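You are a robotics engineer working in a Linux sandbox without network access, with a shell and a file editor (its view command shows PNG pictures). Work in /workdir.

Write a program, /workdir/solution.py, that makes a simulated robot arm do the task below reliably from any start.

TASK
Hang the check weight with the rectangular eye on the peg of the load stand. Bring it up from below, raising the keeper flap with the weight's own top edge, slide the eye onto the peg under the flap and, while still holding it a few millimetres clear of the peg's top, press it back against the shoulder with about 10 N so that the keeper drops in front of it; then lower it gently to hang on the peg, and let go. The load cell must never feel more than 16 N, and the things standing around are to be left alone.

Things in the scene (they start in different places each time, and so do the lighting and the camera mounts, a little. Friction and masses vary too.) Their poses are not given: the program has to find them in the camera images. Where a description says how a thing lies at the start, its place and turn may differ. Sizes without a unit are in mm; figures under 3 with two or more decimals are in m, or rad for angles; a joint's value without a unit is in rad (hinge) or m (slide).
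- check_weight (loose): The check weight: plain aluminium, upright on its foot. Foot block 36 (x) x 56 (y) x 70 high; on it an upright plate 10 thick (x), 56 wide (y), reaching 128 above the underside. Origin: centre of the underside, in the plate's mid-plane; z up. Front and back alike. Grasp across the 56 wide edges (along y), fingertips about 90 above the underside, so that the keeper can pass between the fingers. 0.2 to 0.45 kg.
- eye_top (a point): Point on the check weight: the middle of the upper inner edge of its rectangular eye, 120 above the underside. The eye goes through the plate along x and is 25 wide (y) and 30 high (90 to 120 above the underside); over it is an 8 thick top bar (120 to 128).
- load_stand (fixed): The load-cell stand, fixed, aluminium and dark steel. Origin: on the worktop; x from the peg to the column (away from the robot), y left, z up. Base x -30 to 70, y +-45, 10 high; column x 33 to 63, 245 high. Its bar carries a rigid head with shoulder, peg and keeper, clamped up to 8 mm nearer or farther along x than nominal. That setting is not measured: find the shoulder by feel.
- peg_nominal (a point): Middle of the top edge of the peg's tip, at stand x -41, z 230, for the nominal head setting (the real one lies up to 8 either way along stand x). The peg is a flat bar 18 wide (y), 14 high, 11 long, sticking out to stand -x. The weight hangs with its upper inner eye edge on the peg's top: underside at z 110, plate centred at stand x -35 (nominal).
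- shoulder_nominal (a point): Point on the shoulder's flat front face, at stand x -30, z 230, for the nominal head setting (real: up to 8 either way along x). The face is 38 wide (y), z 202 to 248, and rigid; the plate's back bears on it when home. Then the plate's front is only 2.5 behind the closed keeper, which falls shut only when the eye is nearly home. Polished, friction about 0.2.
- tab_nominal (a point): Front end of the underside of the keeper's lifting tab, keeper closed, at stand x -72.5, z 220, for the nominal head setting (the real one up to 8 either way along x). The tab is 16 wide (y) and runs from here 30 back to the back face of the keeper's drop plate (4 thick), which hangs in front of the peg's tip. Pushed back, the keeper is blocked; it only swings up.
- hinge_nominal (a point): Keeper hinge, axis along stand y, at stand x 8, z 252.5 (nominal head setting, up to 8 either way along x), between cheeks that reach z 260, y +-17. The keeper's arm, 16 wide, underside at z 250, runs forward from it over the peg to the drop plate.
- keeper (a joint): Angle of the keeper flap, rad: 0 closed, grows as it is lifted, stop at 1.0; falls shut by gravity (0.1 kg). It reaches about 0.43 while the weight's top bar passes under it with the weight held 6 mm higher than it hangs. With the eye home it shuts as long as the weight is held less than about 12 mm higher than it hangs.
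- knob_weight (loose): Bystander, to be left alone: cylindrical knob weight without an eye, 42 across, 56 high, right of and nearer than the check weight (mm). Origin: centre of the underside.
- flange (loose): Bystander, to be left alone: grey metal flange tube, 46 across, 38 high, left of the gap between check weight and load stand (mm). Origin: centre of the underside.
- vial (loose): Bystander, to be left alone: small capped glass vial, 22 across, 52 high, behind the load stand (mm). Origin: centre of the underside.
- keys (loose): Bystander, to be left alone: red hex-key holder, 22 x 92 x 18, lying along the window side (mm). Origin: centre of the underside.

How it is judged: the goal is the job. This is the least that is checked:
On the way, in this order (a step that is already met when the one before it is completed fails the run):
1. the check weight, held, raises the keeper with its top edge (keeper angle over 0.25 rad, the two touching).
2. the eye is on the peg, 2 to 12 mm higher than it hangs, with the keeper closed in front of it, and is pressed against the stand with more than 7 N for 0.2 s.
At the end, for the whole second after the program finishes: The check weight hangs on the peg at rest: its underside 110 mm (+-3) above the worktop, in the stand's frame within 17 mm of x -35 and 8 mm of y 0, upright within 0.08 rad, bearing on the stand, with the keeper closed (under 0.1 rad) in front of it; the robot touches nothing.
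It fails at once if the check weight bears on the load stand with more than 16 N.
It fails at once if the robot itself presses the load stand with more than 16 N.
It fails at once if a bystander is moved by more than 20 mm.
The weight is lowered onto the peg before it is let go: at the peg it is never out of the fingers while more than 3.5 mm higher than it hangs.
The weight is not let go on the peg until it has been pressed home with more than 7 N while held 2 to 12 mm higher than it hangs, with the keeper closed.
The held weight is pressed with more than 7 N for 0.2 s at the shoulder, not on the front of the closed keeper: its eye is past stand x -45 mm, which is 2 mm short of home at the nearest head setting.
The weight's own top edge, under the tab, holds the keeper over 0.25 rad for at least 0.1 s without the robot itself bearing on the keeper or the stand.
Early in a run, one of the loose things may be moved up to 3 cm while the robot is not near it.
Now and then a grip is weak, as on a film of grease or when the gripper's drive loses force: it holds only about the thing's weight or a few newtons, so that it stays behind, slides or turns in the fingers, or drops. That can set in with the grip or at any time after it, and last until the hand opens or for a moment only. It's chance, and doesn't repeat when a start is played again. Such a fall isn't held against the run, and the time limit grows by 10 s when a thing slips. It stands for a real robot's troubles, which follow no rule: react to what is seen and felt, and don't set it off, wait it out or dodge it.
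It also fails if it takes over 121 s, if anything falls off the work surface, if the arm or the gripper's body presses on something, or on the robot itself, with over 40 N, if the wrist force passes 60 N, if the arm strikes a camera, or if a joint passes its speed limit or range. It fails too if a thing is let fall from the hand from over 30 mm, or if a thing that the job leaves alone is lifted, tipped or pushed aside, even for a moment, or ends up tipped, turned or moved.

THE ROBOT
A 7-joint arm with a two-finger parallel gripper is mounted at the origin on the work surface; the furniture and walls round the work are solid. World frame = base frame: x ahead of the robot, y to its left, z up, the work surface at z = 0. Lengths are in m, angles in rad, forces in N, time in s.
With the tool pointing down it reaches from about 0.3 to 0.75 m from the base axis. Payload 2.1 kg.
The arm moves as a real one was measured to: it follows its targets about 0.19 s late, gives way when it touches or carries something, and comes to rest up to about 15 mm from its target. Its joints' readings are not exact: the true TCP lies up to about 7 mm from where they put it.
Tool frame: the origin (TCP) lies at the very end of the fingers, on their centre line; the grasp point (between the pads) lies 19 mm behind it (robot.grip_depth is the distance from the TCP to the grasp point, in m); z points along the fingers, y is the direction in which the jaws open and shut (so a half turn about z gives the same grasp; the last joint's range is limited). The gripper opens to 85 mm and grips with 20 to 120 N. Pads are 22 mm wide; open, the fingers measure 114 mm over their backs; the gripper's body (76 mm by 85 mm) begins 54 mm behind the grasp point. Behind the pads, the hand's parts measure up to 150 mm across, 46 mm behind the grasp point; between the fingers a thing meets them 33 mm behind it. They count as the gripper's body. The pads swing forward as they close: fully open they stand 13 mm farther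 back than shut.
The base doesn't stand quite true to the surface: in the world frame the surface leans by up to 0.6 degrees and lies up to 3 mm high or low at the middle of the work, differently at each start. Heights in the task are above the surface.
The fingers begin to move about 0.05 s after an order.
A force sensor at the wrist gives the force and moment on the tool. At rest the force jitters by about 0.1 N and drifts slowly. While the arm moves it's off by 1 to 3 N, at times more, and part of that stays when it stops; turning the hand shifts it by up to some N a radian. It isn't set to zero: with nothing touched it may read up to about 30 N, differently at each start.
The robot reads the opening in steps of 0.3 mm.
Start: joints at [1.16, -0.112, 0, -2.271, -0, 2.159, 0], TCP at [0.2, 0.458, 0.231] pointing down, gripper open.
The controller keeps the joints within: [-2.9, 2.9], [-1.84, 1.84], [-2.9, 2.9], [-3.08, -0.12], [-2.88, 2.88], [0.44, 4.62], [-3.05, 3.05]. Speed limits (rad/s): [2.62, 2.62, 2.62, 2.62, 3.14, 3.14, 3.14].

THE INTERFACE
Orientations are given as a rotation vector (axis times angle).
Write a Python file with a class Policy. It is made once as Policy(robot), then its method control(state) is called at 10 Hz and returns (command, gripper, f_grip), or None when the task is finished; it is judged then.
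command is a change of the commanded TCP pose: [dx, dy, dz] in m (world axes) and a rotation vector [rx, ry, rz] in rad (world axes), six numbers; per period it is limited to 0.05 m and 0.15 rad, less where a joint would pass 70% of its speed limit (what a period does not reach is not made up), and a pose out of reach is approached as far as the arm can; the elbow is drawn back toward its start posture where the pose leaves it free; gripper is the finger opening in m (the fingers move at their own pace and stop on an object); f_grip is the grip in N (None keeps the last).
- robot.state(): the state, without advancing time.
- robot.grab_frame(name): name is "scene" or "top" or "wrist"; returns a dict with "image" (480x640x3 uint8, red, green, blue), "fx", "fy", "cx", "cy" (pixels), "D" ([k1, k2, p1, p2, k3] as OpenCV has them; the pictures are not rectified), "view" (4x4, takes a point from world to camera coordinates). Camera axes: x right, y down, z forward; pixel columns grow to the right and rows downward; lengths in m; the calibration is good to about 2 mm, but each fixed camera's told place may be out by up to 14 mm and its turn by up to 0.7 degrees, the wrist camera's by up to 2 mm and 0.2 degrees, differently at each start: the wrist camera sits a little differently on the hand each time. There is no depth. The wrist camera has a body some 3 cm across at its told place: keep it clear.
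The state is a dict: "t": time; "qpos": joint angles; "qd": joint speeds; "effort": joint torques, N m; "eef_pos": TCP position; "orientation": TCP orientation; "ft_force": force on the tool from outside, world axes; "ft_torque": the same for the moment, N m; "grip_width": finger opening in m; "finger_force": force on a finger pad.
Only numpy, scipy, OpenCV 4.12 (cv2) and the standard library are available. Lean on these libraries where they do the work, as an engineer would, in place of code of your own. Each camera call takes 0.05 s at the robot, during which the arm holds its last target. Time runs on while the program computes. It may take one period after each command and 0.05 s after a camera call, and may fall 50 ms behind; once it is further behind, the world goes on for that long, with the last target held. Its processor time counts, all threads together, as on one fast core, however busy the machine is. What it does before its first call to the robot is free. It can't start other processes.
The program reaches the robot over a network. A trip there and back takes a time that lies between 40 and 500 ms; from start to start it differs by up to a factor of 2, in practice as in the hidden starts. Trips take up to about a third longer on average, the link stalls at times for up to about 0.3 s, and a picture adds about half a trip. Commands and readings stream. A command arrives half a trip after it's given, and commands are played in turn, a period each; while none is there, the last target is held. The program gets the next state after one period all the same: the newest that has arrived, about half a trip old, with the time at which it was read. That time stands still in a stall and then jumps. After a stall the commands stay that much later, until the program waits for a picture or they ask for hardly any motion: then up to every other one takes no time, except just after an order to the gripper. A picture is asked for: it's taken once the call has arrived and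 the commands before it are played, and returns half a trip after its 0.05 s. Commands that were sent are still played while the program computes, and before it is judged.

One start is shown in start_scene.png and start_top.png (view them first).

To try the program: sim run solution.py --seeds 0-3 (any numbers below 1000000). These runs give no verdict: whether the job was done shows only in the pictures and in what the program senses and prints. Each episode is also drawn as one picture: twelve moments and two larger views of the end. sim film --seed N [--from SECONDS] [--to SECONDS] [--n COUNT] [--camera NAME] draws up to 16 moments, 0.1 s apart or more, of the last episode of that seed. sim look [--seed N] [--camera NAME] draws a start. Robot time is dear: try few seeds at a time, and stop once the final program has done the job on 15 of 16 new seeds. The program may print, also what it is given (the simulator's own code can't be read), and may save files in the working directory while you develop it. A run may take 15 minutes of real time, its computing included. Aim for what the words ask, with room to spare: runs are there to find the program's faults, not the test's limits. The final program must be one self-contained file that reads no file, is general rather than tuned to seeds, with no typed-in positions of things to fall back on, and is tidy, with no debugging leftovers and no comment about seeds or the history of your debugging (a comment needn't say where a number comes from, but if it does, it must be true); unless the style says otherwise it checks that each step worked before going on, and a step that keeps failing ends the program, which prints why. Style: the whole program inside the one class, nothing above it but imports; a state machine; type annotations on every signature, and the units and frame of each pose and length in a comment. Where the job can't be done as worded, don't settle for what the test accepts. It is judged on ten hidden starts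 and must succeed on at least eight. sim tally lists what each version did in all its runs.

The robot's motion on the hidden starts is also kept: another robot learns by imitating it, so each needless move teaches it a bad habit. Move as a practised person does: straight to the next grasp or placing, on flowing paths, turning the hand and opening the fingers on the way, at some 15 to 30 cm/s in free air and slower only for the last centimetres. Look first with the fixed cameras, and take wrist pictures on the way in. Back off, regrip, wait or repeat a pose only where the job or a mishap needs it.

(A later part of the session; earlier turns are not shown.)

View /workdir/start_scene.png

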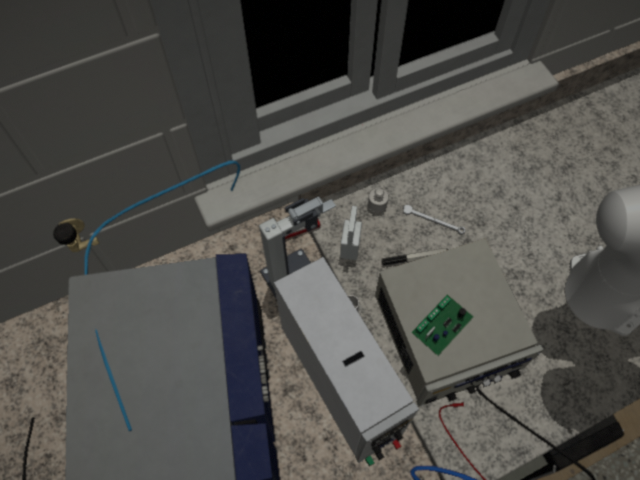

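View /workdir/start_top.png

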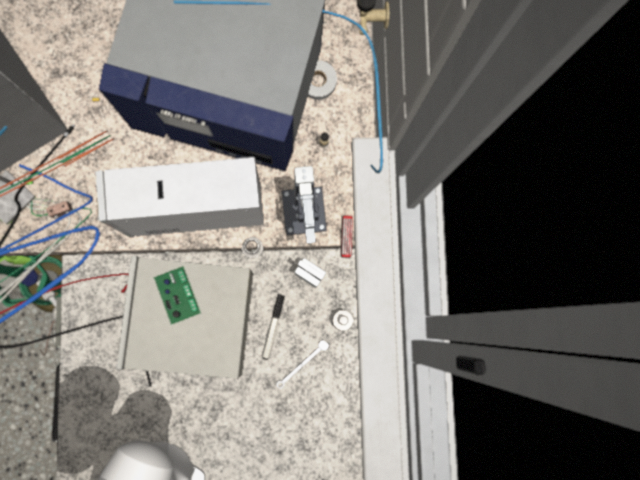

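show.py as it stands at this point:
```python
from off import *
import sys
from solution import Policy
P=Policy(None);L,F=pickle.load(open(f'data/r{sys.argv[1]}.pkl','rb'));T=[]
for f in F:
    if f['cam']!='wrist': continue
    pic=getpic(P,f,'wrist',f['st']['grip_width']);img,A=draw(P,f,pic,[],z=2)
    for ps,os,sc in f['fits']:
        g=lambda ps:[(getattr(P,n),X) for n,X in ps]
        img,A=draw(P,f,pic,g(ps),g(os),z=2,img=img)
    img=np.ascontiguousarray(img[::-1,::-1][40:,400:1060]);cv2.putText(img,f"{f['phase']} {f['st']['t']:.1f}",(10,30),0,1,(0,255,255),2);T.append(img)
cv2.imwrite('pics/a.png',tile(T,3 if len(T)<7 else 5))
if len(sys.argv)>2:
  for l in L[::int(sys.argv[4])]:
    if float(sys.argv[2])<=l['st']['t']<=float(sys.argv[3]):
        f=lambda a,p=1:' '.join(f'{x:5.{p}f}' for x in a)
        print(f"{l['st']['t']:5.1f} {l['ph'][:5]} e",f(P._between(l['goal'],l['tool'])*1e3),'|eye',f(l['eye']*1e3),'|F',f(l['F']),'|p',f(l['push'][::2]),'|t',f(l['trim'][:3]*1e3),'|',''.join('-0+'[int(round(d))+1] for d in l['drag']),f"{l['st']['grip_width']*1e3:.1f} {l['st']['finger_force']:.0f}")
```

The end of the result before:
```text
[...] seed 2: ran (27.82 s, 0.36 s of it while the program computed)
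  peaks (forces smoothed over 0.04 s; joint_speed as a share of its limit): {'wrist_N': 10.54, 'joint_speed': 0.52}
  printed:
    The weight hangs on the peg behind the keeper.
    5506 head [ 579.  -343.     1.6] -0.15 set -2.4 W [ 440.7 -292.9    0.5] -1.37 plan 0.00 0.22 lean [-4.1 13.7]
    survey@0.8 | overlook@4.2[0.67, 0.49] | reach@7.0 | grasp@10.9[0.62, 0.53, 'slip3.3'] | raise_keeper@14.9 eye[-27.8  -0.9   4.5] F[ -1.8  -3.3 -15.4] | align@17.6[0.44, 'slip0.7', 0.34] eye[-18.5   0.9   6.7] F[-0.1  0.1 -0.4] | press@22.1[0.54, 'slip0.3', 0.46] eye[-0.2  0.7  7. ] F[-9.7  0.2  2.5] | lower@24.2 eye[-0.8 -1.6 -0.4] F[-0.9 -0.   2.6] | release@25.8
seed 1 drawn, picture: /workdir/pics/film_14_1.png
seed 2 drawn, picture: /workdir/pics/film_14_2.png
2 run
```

```bash
cd /workdir; python3 show.py 5506 7 26 2; cp pics/a.png pics/b.png; python3 show.py 5993 17 32 2
```

View /workdir/pics/b.png

View /workdir/pics/a.png

```text
  7.7 grasp e  -3.4  -0.1  -0.8   0.3  12.4 -12.1 |eye -110.2   7.1 -211.2 |F  -2.4  -2.6 -10.2 |p   0.0   0.0 |t   0.7  -3.6   2.4 | -++--+- 72.0 0
  7.9 grasp e  -4.7   0.3  11.0  -0.9  12.8 -22.0 |eye -109.7   7.0 -211.1 |F  -2.3  -2.5 -10.4 |p   0.0   0.0 |t   1.1  -3.9   3.2 | -+0--+0 72.0 0
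  8.1 grasp e  -5.3   3.4  24.6  -0.9  12.8 -22.0 |eye -109.7   7.0 -211.1 |F  -2.2  -2.4 -10.3 |p   0.0   0.0 |t   1.5  -3.9   3.3 | -+---++ 72.0 0
  8.3 grasp e  -4.0   6.2  37.9  -2.4   6.1 -19.5 |eye -106.9   7.0 -210.6 |F  -2.1  -2.5 -10.1 |p   0.0   0.0 |t   1.7  -3.9   3.4 | -+---++ 72.0 0
  8.5 grasp e  -2.4   8.2  37.5  -1.6  -0.3 -11.6 |eye -104.3   8.4 -216.5 |F  -1.7  -2.5 -10.0 |p   0.0   0.0 |t   1.8  -3.9   3.5 | -+---++ 72.0 0
  8.7 grasp e  -2.0   6.4  25.4  -0.8  -0.5  -3.9 |eye -103.5   7.0 -228.7 |F  -1.8  -2.5 -10.9 |p   0.0   0.0 |t   1.8  -3.9   3.4 | -++--+0 72.0 0
  8.9 grasp e  -2.5   3.4   8.9   0.6   0.1  -1.8 |eye -103.6   4.4 -245.3 |F  -2.2  -2.3 -10.8 |p   0.0   0.0 |t   2.1  -4.1   3.5 | -++0-+0 72.0 0
  9.1 grasp e  -3.2   2.6  -0.8   3.4   1.5  -1.3 |eye -104.5   3.9 -255.1 |F  -2.1  -2.8 -11.0 |p   0.0   0.0 |t   2.5  -4.4   3.6 | 0+0+-+0 72.0 0
  9.3 grasp e  -3.0   2.6  -2.1   4.3   1.7  -1.0 |eye -104.4   4.0 -256.4 |F  -2.2  -2.6 -10.4 |p   0.0   0.0 |t   3.1  -4.9   4.0 | 0+0+-00 72.0 0
  9.5 grasp e  -1.4   1.6  -0.7   2.4  -1.3  -1.0 |eye -102.3   3.1 -255.0 |F  -2.1  -2.7 -10.4 |p   0.0   0.0 |t   3.5  -5.3   4.2 | 0+0+-00 72.0 0
  9.7 grasp e   0.6   0.3   0.3   0.6  -4.0  -1.0 |eye -99.7   1.9 -253.9 |F  -1.9  -2.6 -10.1 |p   0.0   0.0 |t   3.4  -5.4   4.2 | 0+0+--0 72.0 0
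  9.9 grasp e   2.6  -0.9   0.4  -0.4  -5.4  -0.9 |eye -97.4   0.9 -253.7 |F  -2.3  -2.7 -10.5 |p   0.0   0.0 |t   3.0  -5.3   4.1 | 0+0+--0 72.0 0
 10.1 grasp e   3.6  -1.6   0.6  -1.0  -6.3  -0.9 |eye -96.2   0.3 -253.6 |F  -4.6  -2.6  -5.7 |p   0.0   0.0 |t   2.4  -5.0   4.0 | 0000--0 62.6 2
 10.9 raise e   3.2  -2.3  -1.6  -1.5  -3.2  -1.9 |eye -107.5  29.6 -110.3 |F  -1.9  -2.8 -10.8 |p   0.0   3.2 |t   1.8  -4.6   3.8 | 0-0-+-- 55.3 49
 11.1 raise e   1.6  -1.0 -13.8  -0.5  -1.9 -10.4 |eye -107.5  29.6 -110.3 |F  -1.8  -2.8 -10.9 |p   0.0   3.2 |t   1.2  -4.1   3.7 | --+++-- 55.3 49
 11.3 raise e  -0.6   2.1 -32.5   0.9  -1.5 -110.8 |eye -107.5  29.6 -110.3 |F  -1.9  -2.7 -10.9 |p   0.0   3.2 |t   0.6  -3.7   3.8 | --+-+-- 55.3 49
 11.6 raise e  -2.8   6.1 -50.1   2.1  -1.5 -313.0 |eye -107.9  29.5 -110.0 |F  -2.0  -2.3 -14.9 |p   0.0   3.2 |t   0.2  -3.4   3.8 | --+-++- 55.3 49
 11.7 raise e  -6.8  10.4 -61.8   4.0   3.5 -528.6 |eye -109.2  28.6 -105.5 |F  -2.2  -2.0 -15.1 |p   0.0   3.2 |t   0.1  -3.2   4.0 | --+-++- 55.3 49
 11.9 raise e  -9.6  16.3 -55.6   5.3  -1.4 -682.0 |eye -106.1  27.2 -90.0 |F  -2.2  -2.2 -14.3 |p   0.0   3.2 |t   0.0  -3.0   4.2 | --+-++- 55.3 49
 12.1 raise e -14.3  23.3 -38.3  12.9  -8.6 -732.2 |eye -102.4  24.1 -69.2 |F  -1.8  -2.1 -15.2 |p   0.0   3.2 |t  -0.3  -2.9   4.5 | -+-+++- 55.3 49
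 12.3 raise e -23.8  26.6 -24.6  15.8 -10.5 -718.1 |eye -102.3  18.2 -53.1 |F  -1.7  -2.6 -14.3 |p   0.0   3.2 |t  -0.6  -2.8   4.7 | 0+-+++- 55.3 49
 12.5 raise e -33.7  24.9 -13.4  13.8 -16.6 -563.7 |eye -101.3  12.1 -40.9 |F  -2.4  -2.9 -14.8 |p   0.0   3.2 |t  -0.7  -2.7   5.0 | ++-++-- 55.3 49
 12.8 raise e -39.6  16.2  -7.0   5.4 -16.6 -338.8 |eye -94.5   2.8 -34.7 |F  -1.1  -2.7 -14.0 |p   0.0   3.2 |t  -0.5  -2.7   5.2 | ++++--+ 55.3 49
 12.9 raise e -42.5   6.2  -4.0  -1.1 -12.2 -146.8 |eye -84.4  -7.2 -31.6 |F  -1.2  -4.1 -14.5 |p   0.0   3.2 |t  -0.1  -2.6   5.4 | ++++--+ 55.3 49
 13.1 raise e -41.9   0.2  -5.2  -0.8   5.7 -46.5 |eye -75.3 -12.1 -29.7 |F  -1.4  -3.4 -14.6 |p   0.0   3.2 |t   0.3  -2.4   5.6 | ++++--+ 55.3 49
 13.3 raise e -29.8  -2.0 -10.0  -0.7   7.5 -22.0 |eye -60.9 -11.1 -27.5 |F  -1.1  -3.4 -15.1 |p   0.0   3.2 |t   0.7  -2.3   5.6 | --++--+ 55.3 49
 13.5 raise e -18.4  -1.9 -18.0   0.5   7.2  -7.1 |eye -48.7  -7.7 -27.8 |F  -1.2  -2.8 -14.8 |p   0.0   3.2 |t   0.9  -2.4   5.5 | --++--+ 55.3 49
 13.7 raise e  -9.0  -3.7 -24.6   2.3   6.6   0.8 |eye -38.4  -6.6 -26.7 |F  -1.0  -3.8 -15.6 |p   0.0   3.2 |t   1.1  -2.5   5.5 | --++--+ 55.3 49
 13.9 raise e  -4.4  -4.9 -25.6   3.7   3.3   2.1 |eye -33.0  -5.8 -21.2 |F  -1.0  -3.0 -14.8 |p   0.0   3.2 |t   1.3  -2.6   5.5 | --++--+ 55.3 49
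 14.2 raise e  -2.4  -5.3 -22.1   5.1   3.6   2.7 |eye -30.6  -5.4 -15.1 |F  -1.0  -3.3 -15.5 |p   0.0   3.2 |t   1.2  -2.4   5.6 | --++--+ 55.3 49
 14.3 raise e  -1.2  -3.8 -15.6   6.1   4.8   3.2 |eye -29.5  -3.9  -8.6 |F  -1.5  -3.5 -15.8 |p   0.0   3.2 |t   1.1  -2.3   6.0 | --+0-0+ 55.3 49
 14.6 raise e   0.1  -2.2  -8.2   6.0   4.5   3.5 |eye -28.5  -2.2  -1.2 |F  -1.9  -3.3 -15.8 |p   0.0   3.2 |t   1.0  -2.1   6.4 | --+--++ 55.3 49
 14.7 raise e   0.7  -1.1  -3.7   5.0   3.4   3.4 |eye -28.1  -1.0   3.4 |F  -1.6  -3.3 -15.2 |p   0.0   3.2 |t   0.9  -1.9   6.9 | --+--++ 55.3 49
 14.9 align e   1.0  -1.0  -2.5   3.7   2.3   2.7 |eye -27.4  -1.0   3.9 |F  -1.8  -3.4 -15.6 |p   0.0   3.2 |t   0.7  -1.7   7.4 | --+--++ 55.3 49
 15.8 align e  -4.1   1.7  -2.4   5.7   4.5   2.6 |eye -31.6  -0.2   4.2 |F  -0.0   0.0   0.1 |p   0.0   3.2 |t   0.8  -2.0   7.8 | 0+++-++ 55.3 49
 15.9 align e  -9.1   1.9  -2.7   8.4   5.3   3.7 |eye -31.6  -0.2   4.2 |F  -0.0  -0.0   0.1 |p   0.0   3.2 |t   0.9  -2.3   8.2 | ++++-++ 55.3 49
 16.2 align e -13.7   2.2  -2.9  10.6   6.1   4.7 |eye -31.6  -0.1   4.2 |F  -0.3  -0.1   0.1 |p   0.0   3.2 |t   0.9  -2.5   8.6 | ++++-++ 55.3 49
 16.4 align e -13.7   3.3  -2.8   8.7   8.0   4.7 |eye -30.8   1.0   4.4 |F  -0.4  -0.3  -0.1 |p   0.0   3.2 |t   1.0  -2.8   8.9 | -+++-++ 55.3 49
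 16.6 align e  -9.9   4.3  -1.7   5.4   7.3   4.1 |eye -27.2   2.7   5.4 |F  -0.3  -0.3  -0.0 |p   0.0   3.2 |t   1.3  -3.4   9.1 | -+++-++ 55.3 49
 16.8 align e  -6.1   3.9  -1.4   2.8   6.6   2.9 |eye -23.4   2.9   5.7 |F  -0.7  -0.3  -0.0 |p   0.0   3.2 |t   1.7  -4.0   9.3 | -+++-+0 55.3 49
 17.0 align e  -2.8   2.7  -1.1   1.5   4.7   2.4 |eye -20.0   2.2   6.0 |F   0.1  -0.4  -0.2 |p   0.0   3.2 |t   2.4  -4.5   9.5 | -+++0+0 55.3 49
 17.2 align e  -1.9   2.1  -0.9   0.9   3.9   2.4 |eye -19.1   1.8   6.2 |F  -0.2  -0.2  -0.2 |p   0.0   3.2 |t   2.7  -4.9   9.7 | -+++0+0 55.3 49
 17.4 align e  -1.7   1.9  -0.6   0.6   3.5   2.3 |eye -18.9   1.6   6.4 |F  -0.2   0.2  -0.3 |p   0.0   3.2 |t   3.1  -5.3   9.8 | -+++0+0 55.3 49
 17.6 press e  -2.4   1.3  -0.4   0.2   2.8   1.6 |eye -18.5   0.9   6.7 |F   0.1   0.1  -0.4 |p   0.0   3.2 |t   3.2  -5.5   9.9 | -+++0++ 55.3 49
 17.7 press e  -6.0   1.1  -0.2  -0.2   2.3   0.8 |eye -18.0   0.2   6.8 |F   0.1  -0.2  -0.4 |p   0.0   3.2 |t   3.2  -5.6   9.9 | 0+++--+ 55.3 49
 17.9 press e  -9.8   0.8  -0.2  -0.5   1.8  -0.3 |eye -17.7  -0.7   6.9 |F  -0.1  -0.0  -0.3 |p   0.0   3.2 |t   3.2  -5.5   9.9 | 0+++--+ 55.3 49
 18.1 press e -13.6   0.7  -0.1  -0.7   1.4  -1.0 |eye -17.5  -1.3   7.0 |F  -0.1   0.1  -0.2 |p   0.0   3.2 |t   3.2  -5.3   9.9 | ++++--+ 55.3 49
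 18.4 press e -14.6   0.4   0.7  -1.9  -0.9  -0.8 |eye -15.1  -1.7   7.7 |F  -0.2  -0.1  -0.0 |p   0.0   3.2 |t   3.3  -5.1   9.9 | ++++--+ 55.3 49
 18.6 press e  -9.4   0.2   2.5  -1.4  -3.5   0.1 |eye  -9.4  -1.2   9.5 |F   0.8   0.2  -0.1 |p   0.6   3.2 |t   3.3  -4.9   9.6 | 0+++--+ 55.3 49
 18.8 press e  -3.5   0.1   3.8  -1.3  -5.5   1.1 |eye  -3.6  -0.5  10.7 |F   0.3   0.2   0.7 |p   1.8   3.2 |t   3.3  -4.8   9.0 | -+++--+ 55.3 49
 19.0 press e  -1.5  -0.3   3.5   0.1  -0.8   1.6 |eye  -1.4  -0.6  10.5 |F  -1.5   0.3   0.9 |p   3.0   3.2 |t   3.3  -4.7   8.4 | -+++-0+ 55.3 49
 19.1 press e  -1.5  -0.3   3.0   1.6   3.2   2.0 |eye  -1.4  -0.6  10.0 |F  -2.4   0.1   1.1 |p   4.2   3.2 |t   3.3  -4.6   7.8 | -++0-++ 55.3 49
 19.4 press e  -1.5  -0.3   2.8   1.9   3.8   2.1 |eye  -1.3  -0.6   9.8 |F  -3.1   0.2   1.1 |p   5.3   3.2 |t   3.4  -4.5   7.3 | -++--++ 55.3 49
 19.6 press e  -1.5  -0.3   2.4   2.2   4.3   2.1 |eye  -1.3  -0.6   9.4 |F  -3.2   0.1   1.1 |p   6.4   3.2 |t   3.4  -4.4   6.9 | -++--++ 55.3 49
 19.8 press e  -1.5  -0.0   1.5   3.1   5.3   1.9 |eye  -1.3  -0.3   8.6 |F  -3.3  -0.1   1.3 |p   7.5   3.2 |t   3.4  -4.3   6.5 | -++--++ 55.3 49
 20.0 press e  -1.4   0.3   0.8   3.7   6.1   2.0 |eye  -1.3  -0.0   7.9 |F  -5.0   0.1   1.4 |p   8.5   3.3 |t   3.4  -4.4   6.4 | -++-0++ 55.3 49
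 20.1 press e  -1.4   0.3   0.7   3.6   5.9   2.0 |eye  -1.2  -0.0   7.7 |F  -5.8   0.1   1.6 |p   9.2   3.3 |t   3.4  -4.4   6.2 | -0+-0++ 55.3 49
 20.4 press e  -1.3   0.3   0.4   3.1   5.4   2.0 |eye  -1.2   0.1   7.5 |F  -6.7  -0.1   1.8 |p   9.9   3.3 |t   3.4  -4.4   6.1 | -0+-0++ 55.3 49
 20.5 press e  -1.3   0.4   0.2   2.8   4.9   2.1 |eye  -1.2   0.1   7.3 |F  -7.3   0.0   1.9 |p  10.4   3.3 |t   3.4  -4.4   6.1 | -0+-0++ 55.3 49
 20.8 press e  -1.2   0.4   0.1   2.4   4.5   2.1 |eye  -1.1   0.1   7.1 |F  -8.2   0.1   2.1 |p  10.7   3.3 |t   3.4  -4.4   6.1 | -0+-0++ 55.3 49
 21.0 press e  -1.2   0.4  -0.1   2.1   4.1   2.1 |eye  -1.1   0.2   7.0 |F  -8.6  -0.0   2.3 |p  11.0   3.3 |t   3.4  -4.5   6.1 | --+-0++ 55.3 49
 21.2 press e  -1.1   0.4  -0.2   1.8   3.8   2.1 |eye  -1.1   0.2   6.8 |F  -9.2   0.2   2.3 |p  11.2   3.3 |t   3.4  -4.5   6.1 | --+-0++ 55.3 49
 21.4 press e  -1.1   0.4  -0.3   1.6   3.5   2.0 |eye  -0.2   0.7   7.3 |F  -9.7   0.2   2.4 |p  11.3   3.3 |t   3.4  -4.6   6.2 | --+-0++ 55.3 49
 22.2 lower e  -1.1   0.4  -0.6   1.1   2.9   2.0 |eye  -0.2   0.7   7.0 |F -10.1   0.3   2.7 |p   6.7   3.2 |t   3.3  -4.6   6.3 | --+-0++ 55.3 50
 22.4 lower e  -1.1   0.4  -0.6   1.1   2.9   2.0 |eye  -0.2   0.7   7.0 |F -10.2   0.2   2.6 |p   2.2   3.2 |t   3.3  -4.6   6.4 | --+-0++ 55.3 50
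 22.6 lower e  -1.1   0.4  -0.0   1.1   2.9   1.9 |eye  -0.2   0.7   7.0 |F  -9.0   0.2   2.4 |p  -0.0   3.2 |t   3.3  -4.7   6.5 | --+-+++ 55.3 50
 22.9 lower e  -1.3   0.3   1.9   0.4   2.3   1.4 |eye  -0.3   0.5   6.5 |F  -5.4   0.5   1.7 |p  -0.0   3.2 |t   3.3  -4.7   6.7 | -++-+++ 55.3 49
 23.1 lower e  -1.5  -0.2   3.8  -0.5   1.0  -0.3 |eye  -0.5   0.1   5.9 |F  -2.0   0.3   0.9 |p  -0.0   3.2 |t   3.3  -4.7   6.7 | -++-++0 55.3 49
 23.3 lower e  -1.8  -1.3   5.1  -2.1  -1.1  -2.6 |eye  -0.7  -1.1   5.7 |F  -0.7  -0.0   0.7 |p  -0.0   3.2 |t   3.4  -4.4   6.7 | -++-++0 55.3 49
 23.5 lower e  -1.9  -1.9   4.5  -3.5  -2.8  -3.8 |eye  -0.8  -1.7   5.1 |F  -0.3  -0.1   1.0 |p  -0.0   2.2 |t   3.4  -4.1   6.7 | -++-++0 55.3 49
 23.6 lower e  -1.9  -2.1   2.4  -3.5  -2.7  -4.3 |eye  -0.8  -1.8   3.0 |F  -0.1   0.1   0.9 |p  -0.0   1.2 |t   3.5  -3.7   6.7 | -++-+00 55.3 49
 23.9 lower e  -1.9  -2.1  -0.4  -3.1  -1.7  -4.5 |eye  -0.8  -1.8   0.2 |F  -0.0  -0.3   0.9 |p  -0.0   0.2 |t   3.5  -3.3   6.7 | -++-+-0 55.3 49
 24.1 lower e  -1.9  -2.0  -0.9  -2.6  -1.3  -4.4 |eye  -0.8  -1.6  -0.4 |F  -0.8  -0.0   2.9 |p  -0.0  -0.4 |t   3.6  -2.9   6.7 | -++-+-- 55.3 49
 24.2 relea e  -1.9  -2.0  -0.9  -2.6  -1.3  -4.4 |eye  -0.8  -1.6  -0.4 |F  -0.8   0.0   2.6 |p   0.0   0.0 |t   3.9  -2.5   6.9 | -++0+-- 55.3 49
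 24.4 relea e  -1.9  -2.0  -1.0  -2.4  -1.4  -4.4 |eye  -0.8  -1.6  -0.4 |F  -1.1  -0.1   3.3 |p   0.0   0.0 |t   4.3  -2.2   7.0 | -++0+-- 55.3 49
 24.7 relea e  -1.3  -1.9  -2.9  -2.3  -1.6  -4.1 |eye  -0.6  -1.5  -0.3 |F   0.3  -0.4   5.2 |p   0.0   0.0 |t   4.6  -1.8   7.2 | --+++-0 64.7 0
 24.8 relea e   2.7  -2.2 -11.0  -3.7  -4.3  -2.5 |eye   0.9  -1.0   1.2 |F  -0.1  -0.0   5.1 |p   0.0   0.0 |t   4.7  -1.6   7.2 | --++0-0 72.0 0
 25.0 relea e   7.9  -3.3 -26.1  -5.2  -6.9  -1.7 |eye   2.3  -1.0   2.7 |F   0.1  -0.2   4.8 |p   0.0   0.0 |t   4.5  -1.3   7.1 | --0+--+ 72.0 0
 25.3 relea e  14.8  -5.1 -46.7  -7.2 -10.4  -1.1 |eye   3.9  -1.3   4.7 |F   0.3  -0.3   4.4 |p   0.0   0.0 |t   4.1  -1.0   7.0 | ---+--+ 72.0 0
 25.4 relea e  20.6  -6.3 -61.9  -7.3 -12.0   0.2 |eye   4.9  -1.3   9.9 |F  -0.0  -0.4   4.0 |p   0.0   0.0 |t   3.6  -0.7   6.9 | ---+--+ 72.0 0
 25.6 relea e  20.8  -4.6 -54.3  -4.6 -12.3   1.3 |eye   3.3   0.2  24.0 |F   0.2  -0.1   5.0 |p   0.0   0.0 |t   3.2  -0.5   6.7 | ---+--+ 72.0 0
 17.0 raise e   1.3   0.5  -9.9   3.6  -4.4   5.2 |eye -151.4  -2.4 -109.1 |F  -1.2  -7.4  -4.5 |p   0.0   3.2 |t  -3.1   6.3  15.0 | --+---+ 55.3 49
 17.2 raise e  -0.8  -0.0 -23.9   1.4   0.0  40.5 |eye -151.3  -2.4 -109.1 |F  -1.3  -7.4  -4.5 |p   0.0   3.2 |t  -3.4   6.2  15.0 | +-----+ 55.3 49
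 17.4 raise e  -6.3  -1.0 -50.3  -0.6   7.1 186.4 |eye -151.3  -2.4 -109.1 |F  -1.5  -7.1  -6.1 |p   0.0   3.2 |t  -3.7   6.1  15.0 | +-----+ 55.3 49
 17.6 raise e -24.6  -4.5 -66.3  -4.5  12.2 389.3 |eye -152.0  -4.2 -105.0 |F  -1.7  -7.2  -6.5 |p   0.0   3.2 |t  -3.8   6.1  15.0 | +-+0-++ 55.3 49
 17.8 raise e -52.5  -8.3 -57.9  -5.7  14.2 514.6 |eye -149.3  -6.6 -89.2 |F  -1.5  -7.1  -6.9 |p   0.0   3.2 |t  -4.0   6.4  15.0 | +++++++ 55.3 49
 18.0 raise e -67.0 -11.6 -33.2  -8.1   9.6 467.8 |eye -139.6  -9.2 -62.0 |F  -2.4  -7.3  -6.2 |p   0.0   3.2 |t  -4.4   6.8  15.0 | 0++++++ 55.3 48
 18.2 raise e -60.3  -9.0 -10.9  -1.9  -6.6 281.7 |eye -119.4  -7.6 -39.2 |F  -3.5  -6.6  -4.6 |p   0.0   3.2 |t  -4.6   6.9  15.0 | -+++-++ 55.3 49
 18.4 raise e -47.7  -6.9  -5.1   4.7 -13.7 119.7 |eye -95.2  -6.5 -33.3 |F  -3.4  -6.7  -5.7 |p   0.0   3.2 |t  -4.7   6.8  15.0 | -+++-0+ 55.3 49
 18.6 raise e -34.8  -5.5  -5.8   6.2  -9.5  29.2 |eye -72.2  -6.2 -32.7 |F  -3.2  -6.7  -6.2 |p   0.0   3.2 |t  -4.7   6.3  15.0 | -+++--+ 55.3 49
 18.8 raise e -26.2  -6.9 -10.9  -0.0  -2.6  11.0 |eye -59.3  -7.4 -32.6 |F  -3.7  -6.5  -5.9 |p   0.0   3.2 |t  -4.6   6.0  15.0 | --++--+ 55.3 49
 19.0 raise e -15.3  -7.5 -17.6  -2.1  -6.1   7.0 |eye -47.9  -8.2 -31.5 |F  -3.8  -6.7  -6.0 |p   0.0   3.2 |t  -4.6   5.9  15.0 | --++--+ 55.3 49
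 19.2 raise e  -6.1  -7.0 -23.7  -3.0  -6.5   6.3 |eye -37.8  -7.8 -29.7 |F  -3.2  -7.0  -6.4 |p   0.0   3.2 |t  -4.7   5.9  15.0 | --++--+ 55.3 49
 19.4 raise e  -1.3  -7.1 -26.2  -4.3  -7.4   5.4 |eye -32.3  -7.2 -24.6 |F  -3.5  -6.8  -6.2 |p   0.0   3.2 |t  -5.0   6.0  15.0 | --++--+ 55.3 49
 19.6 raise e   0.5  -7.0 -24.6  -4.2  -6.4   5.0 |eye -30.0  -6.6 -18.5 |F  -3.9  -6.8  -6.2 |p   0.0   3.2 |t  -5.2   6.2  15.0 | --++--+ 55.3 49
 19.8 raise e   0.8  -4.8 -18.0  -3.2  -4.4   5.1 |eye -29.1  -4.5 -11.0 |F  -3.6  -7.0  -7.0 |p   0.0   3.2 |t  -5.5   6.3  15.0 | --++--+ 55.3 48
 20.0 raise e   0.6  -3.0 -11.6  -2.5  -3.0   4.8 |eye -28.9  -2.8  -4.6 |F  -4.2  -6.7  -7.0 |p   0.0   3.2 |t  -5.7   6.4  15.0 | --++--+ 55.3 48
 20.2 raise e   0.4  -2.0  -7.2  -2.5  -3.0   4.2 |eye -29.0  -1.9  -0.2 |F  -3.9  -6.5  -6.8 |p   0.0   3.2 |t  -5.9   6.6  15.0 | --++--+ 55.3 48
 20.4 raise e   0.2  -1.9  -6.3  -2.7  -3.0   3.5 |eye -29.2  -1.7   0.7 |F  -3.9  -6.7  -7.2 |p   0.0   3.2 |t  -5.9   7.0  15.0 | --++--+ 55.3 48
 20.6 raise e   0.2  -1.9  -6.3  -2.8  -2.7   3.0 |eye -29.2  -1.7   0.7 |F  -4.0  -6.9  -6.9 |p   0.0   3.2 |t  -6.0   7.3  15.0 | --++--+ 55.3 48
 20.8 raise e   0.3  -1.7  -6.4  -2.7  -2.3   2.6 |eye -29.1  -1.5   0.6 |F  -4.0  -7.0  -6.9 |p   0.0   3.2 |t  -6.0   7.6  15.0 | --++--+ 55.3 48
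 21.0 raise e   0.4  -1.4  -6.4  -2.4  -2.0   2.3 |eye -28.9  -1.3   0.6 |F  -3.9  -6.9  -6.9 |p   0.0   3.2 |t  -6.1   7.9  15.0 | --++--+ 55.3 48
 21.2 raise e   0.4  -1.1  -6.4  -2.1  -1.7   2.0 |eye -28.8  -1.0   0.6 |F  -3.9  -7.0  -7.1 |p   0.0   3.2 |t  -6.1   8.1  15.0 | --++--+ 55.3 48
 21.4 raise e   0.5  -0.9  -6.5  -1.8  -1.4   1.7 |eye -28.7  -0.8   0.5 |F  -3.9  -6.9  -6.8 |p   0.0   3.2 |t  -6.2   8.3  15.0 | --++--+ 55.3 48
 21.6 raise e   0.5  -0.7  -6.5  -1.5  -1.2   1.5 |eye -28.6  -0.6   0.5 |F  -3.8  -7.0  -6.8 |p   0.0   3.2 |t  -6.3   8.4  15.0 | --++--+ 55.3 48
 21.8 align e   0.5  -0.6  -6.5  -1.2  -1.0   1.3 |eye -28.9  -0.5   1.1 |F  -3.8  -6.9  -6.9 |p   0.0   3.2 |t  -6.4   8.5  15.0 | --++--+ 55.3 48
 22.5 align e  -2.8  -2.0  -6.6   1.7   4.2   0.8 |eye -25.7  -3.2   0.1 |F   0.1   0.1   0.1 |p   0.0   3.2 |t  -6.5   8.6  15.0 | 0-++-++ 55.3 48
 22.7 align e  -7.3  -4.2  -6.8   4.9  10.7   0.6 |eye -25.7  -3.2   0.1 |F   0.1   0.0   0.0 |p   0.0   3.2 |t  -6.6   8.7  15.0 | +0++-++ 55.3 48
 22.9 align e  -8.0  -4.1  -6.8   5.7  12.5   0.8 |eye -25.3  -2.7   0.1 |F  -0.2   0.1   0.1 |p   0.0   3.2 |t  -6.6   8.7  15.0 | 00++-0+ 55.3 48
 23.1 align e  -5.5  -0.0  -6.7   7.2  11.8   2.1 |eye -22.0   0.8   0.3 |F  -0.2   0.9  -0.4 |p   0.0   3.2 |t  -6.6   8.5  15.0 | --++-0+ 55.3 48
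 23.3 align e  -2.2   3.2  -6.0   6.0   7.4   2.9 |eye -18.3   3.4   1.1 |F   0.5   0.3   0.4 |p   0.0   3.2 |t  -6.4   7.9  15.0 | --++-0+ 55.3 48
 23.5 align e  -1.9   3.7  -6.0   5.9   7.6   3.3 |eye -18.0   3.8   1.1 |F   0.4   0.3   0.2 |p   0.0   3.2 |t  -6.1   7.3  15.0 | --++-0+ 55.3 48
 23.7 align e  -2.1   3.4  -6.0   5.9   7.6   2.8 |eye -18.2   3.6   1.1 |F   0.5   0.5   0.1 |p   0.0   3.2 |t  -5.7   6.7  15.0 | --++-0+ 55.3 48
 23.9 align e  -2.4   2.8  -6.0   5.9   7.6   1.8 |eye -18.6   3.1   1.1 |F   0.5   0.4   0.1 |p   0.0   3.2 |t  -5.3   6.1  15.0 | --++-0+ 55.3 48
 24.1 align e  -2.7   2.3  -6.0   5.9   7.6   0.8 |eye -18.9   2.6   1.1 |F   0.4   0.4  -0.0 |p   0.0   3.2 |t  -4.8   5.7  15.0 | --++-0+ 55.3 48
 24.3 align e  -2.8   2.0  -6.0   5.9   7.6   0.2 |eye -19.2   2.3   1.1 |F   0.4   0.4   0.1 |p   0.0   3.2 |t  -4.3   5.3  15.0 | --++-0+ 55.3 48
 24.5 align e  -2.9   1.8  -6.0   5.9   7.6  -0.1 |eye -19.3   2.2   1.1 |F   0.5   0.5   0.0 |p   0.0   3.2 |t  -3.8   5.0  15.0 | --++-0+ 55.3 48
 24.7 align e  -2.9   1.7  -5.9   5.9   7.5  -0.3 |eye -19.3   2.1   1.1 |F   0.3   0.6  -0.0 |p   0.0   3.2 |t  -3.3   4.7  15.0 | --++-0+ 55.3 48
 24.9 align e  -2.9   1.6  -5.8   5.9   7.2  -0.5 |eye -19.3   1.9   1.2 |F   0.2   0.5  -0.0 |p   0.0   3.2 |t  -2.7   4.4  15.0 | --++-0+ 55.3 48
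 25.1 align e  -2.8   1.4  -5.5   5.7   6.8  -0.7 |eye -19.2   1.7   1.5 |F   0.4   0.6   0.1 |p   0.0   3.2 |t  -2.2   4.1  15.0 | --++-0+ 55.3 48
 25.3 align e  -2.6   1.2  -5.3   5.5   6.3  -0.7 |eye -19.1   1.5   1.7 |F   0.3   0.5   0.1 |p   0.0   3.2 |t  -1.8   3.9  15.0 | --++-0+ 55.3 48
 25.5 align e  -2.4   1.1  -5.0   5.3   5.8  -0.8 |eye -18.9   1.4   2.0 |F   0.3   0.6   0.0 |p   0.0   3.2 |t  -1.3   3.7  15.0 | --++--+ 55.3 48
 25.7 align e  -2.1   1.0  -4.7   5.0   5.1  -0.7 |eye -18.7   1.2   2.3 |F   0.4   0.5  -0.0 |p   0.0   3.2 |t  -0.9   3.5  15.0 | --++--+ 55.3 48
 25.9 press e  -2.8   0.6  -4.3   4.6   4.4  -0.5 |eye -18.4   1.0   2.7 |F   0.3   0.6  -0.1 |p   0.0   3.2 |t  -0.7   3.3  15.0 | -0++--+ 55.3 48
 26.1 press e  -6.4  -0.3  -3.8   4.1   3.7  -0.4 |eye -18.2   0.8   3.1 |F   0.4   0.4   0.0 |p   0.0   3.2 |t  -0.7   3.1  15.0 | 0+++--+ 55.3 48
 26.3 press e  -9.9  -1.2  -3.4   3.6   3.0  -0.2 |eye -17.9   0.6   3.5 |F   0.3   0.4  -0.1 |p   0.0   3.2 |t  -0.7   3.0  15.0 | ++++--+ 55.3 48
 26.5 press e -12.2  -2.0  -3.2   2.2   2.5   1.8 |eye -16.3   0.3   3.8 |F   0.0   0.5  -0.1 |p   0.0   3.2 |t  -0.7   2.9  15.0 | ++++--+ 55.3 48
 26.7 press e -10.7  -2.2  -4.6   1.6   3.3   3.4 |eye -11.3  -0.2   2.4 |F   0.7   0.1   0.3 |p   0.0   3.2 |t  -0.7   3.0  15.0 | ++++--+ 55.3 48
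 26.9 press e  -5.0  -1.3  -4.1   0.9   0.5   4.2 |eye  -5.1  -0.3   2.9 |F   1.2   0.6   0.7 |p   0.6   3.2 |t  -0.7   3.0  15.0 | -+++--+ 55.3 48
 27.1 press e  -2.0  -1.6  -3.8  -1.6   0.2   4.0 |eye  -2.2  -1.1   3.2 |F  -0.8   0.3   0.9 |p   1.8   3.2 |t  -0.7   3.1  15.0 | -0++--+ 55.3 49
 27.3 press e  -1.8  -2.1  -4.5  -2.8   2.2   3.5 |eye  -2.1  -1.6   2.4 |F  -2.1   0.5   1.0 |p   2.9   3.2 |t  -0.7   3.4  15.0 | --++--+ 55.3 49
 27.5 press e  -1.8  -2.1  -4.6  -2.8   2.2   3.4 |eye  -2.1  -1.6   2.4 |F  -2.3   0.5   0.7 |p   4.1   3.2 |t  -0.8   3.7  15.0 | --++--+ 55.3 49
 27.7 press e  -1.8  -2.1  -4.5  -2.7   2.2   3.2 |eye  -2.0  -1.6   2.4 |F  -2.6   0.5   0.5 |p   5.3   3.2 |t  -0.8   4.0  15.0 | --++--+ 55.3 49
 27.9 press e  -1.8  -2.1  -4.5  -2.6   2.1   3.1 |eye  -2.0  -1.6   2.4 |F  -3.3   0.2   0.5 |p   6.4   3.2 |t  -0.9   4.3  15.0 | --++0-+ 55.3 49
 28.1 press e  -1.7  -2.1  -4.5  -2.6   2.1   3.0 |eye  -2.0  -1.6   2.5 |F  -3.9  -0.3   0.4 |p   7.5   3.2 |t  -0.9   4.6  15.0 | --+00-+ 55.3 49
 28.3 press e  -1.7  -2.0  -4.5  -2.6   2.1   3.0 |eye  -1.9  -1.5   2.5 |F  -4.6  -0.5   0.6 |p   8.4   3.2 |t  -1.0   4.9  15.0 | --+00-+ 55.3 49
 28.5 press e  -1.7  -2.0  -4.5  -2.6   2.1   3.1 |eye  -1.9  -1.5   2.5 |F  -5.4  -0.8   0.7 |p   9.2   3.2 |t  -1.1   5.2  15.0 | --+00-+ 55.3 49
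 28.7 press e  -1.6  -1.9  -4.5  -2.6   2.1   3.1 |eye  -1.9  -1.4   2.5 |F  -6.1  -0.9   0.8 |p   9.9   3.1 |t  -1.1   5.5  15.0 | --+00-+ 55.3 49
 28.9 press e  -1.6  -1.9  -4.5  -2.5   2.1   3.2 |eye  -1.8  -1.4   2.5 |F  -6.7  -1.0   0.9 |p  10.5   3.1 |t  -1.1   5.8  15.0 | --+0+-+ 55.3 49
 29.1 press e  -1.6  -1.8  -4.5  -2.5   2.1   3.2 |eye  -1.8  -1.4   2.5 |F  -7.2  -1.1   1.1 |p  11.0   3.1 |t  -1.2   6.0  15.0 | --+0+-+ 55.3 49
 29.3 press e  -1.6  -1.8  -4.5  -2.5   2.1   3.2 |eye  -1.8  -1.3   2.5 |F  -7.8  -1.2   1.1 |p  11.5   3.1 |t  -1.2   6.3  15.0 | --+0+-+ 55.3 49
 29.5 press e  -1.5  -1.8  -4.5  -2.4   2.0   3.1 |eye  -1.7  -1.3   2.5 |F  -8.2  -1.2   1.2 |p  11.8   3.1 |t  -1.3   6.6  15.0 | --+0+-+ 55.3 49
 29.7 press e  -1.5  -1.7  -4.5  -2.4   2.0   3.0 |eye  -1.7  -1.3   2.5 |F  -8.4  -1.3   1.2 |p  12.1   3.1 |t  -1.3   6.8  15.0 | --+0+-+ 55.3 49
 29.9 press e  -1.5  -1.7  -4.5  -2.3   2.1   2.8 |eye  -1.7  -1.3   2.5 |F  -8.7  -1.4   1.4 |p  12.3   3.1 |t  -1.4   7.1  15.0 | --+0+-+ 55.3 49
 30.1 press e  -1.5  -1.7  -4.5  -2.3   2.1   2.7 |eye  -1.7  -1.3   2.5 |F  -9.1  -1.4   1.4 |p  12.5   3.1 |t  -1.4   7.3  15.0 | --+0+-+ 55.3 49
 30.8 press e  -1.0  -1.8  -5.3  -3.0  -0.7   2.8 |eye   0.0  -2.1  -1.0 |F  -9.7  -1.4   1.5 |p  12.5   3.1 |t  -1.5   7.5  15.0 | 0-++0-+ 55.3 49
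 31.0 press e   0.7  -2.3  -7.9  -5.5  -9.0   4.0 |eye   0.0  -2.1  -1.0 |F  -9.6  -1.4   1.4 |p  12.5   3.1 |t  -1.5   7.8  15.0 | 0-0+--+ 55.3 49
 31.2 press e   0.7  -2.3  -8.0  -5.5  -9.2   3.8 |eye   0.0  -2.1  -1.0 |F  -9.9  -1.5   1.4 |p  12.5   3.1 |t  -1.5   8.0  15.0 | 0-0+--+ 55.3 49
 31.4 press e   0.8  -2.4  -7.8 -10.8  -5.7   4.1 |eye  -0.0  -1.9  -0.7 |F -10.9  -0.3   1.7 |p  12.5   3.1 |t  -1.6   8.4  15.0 | --++--+ 55.3 49
```

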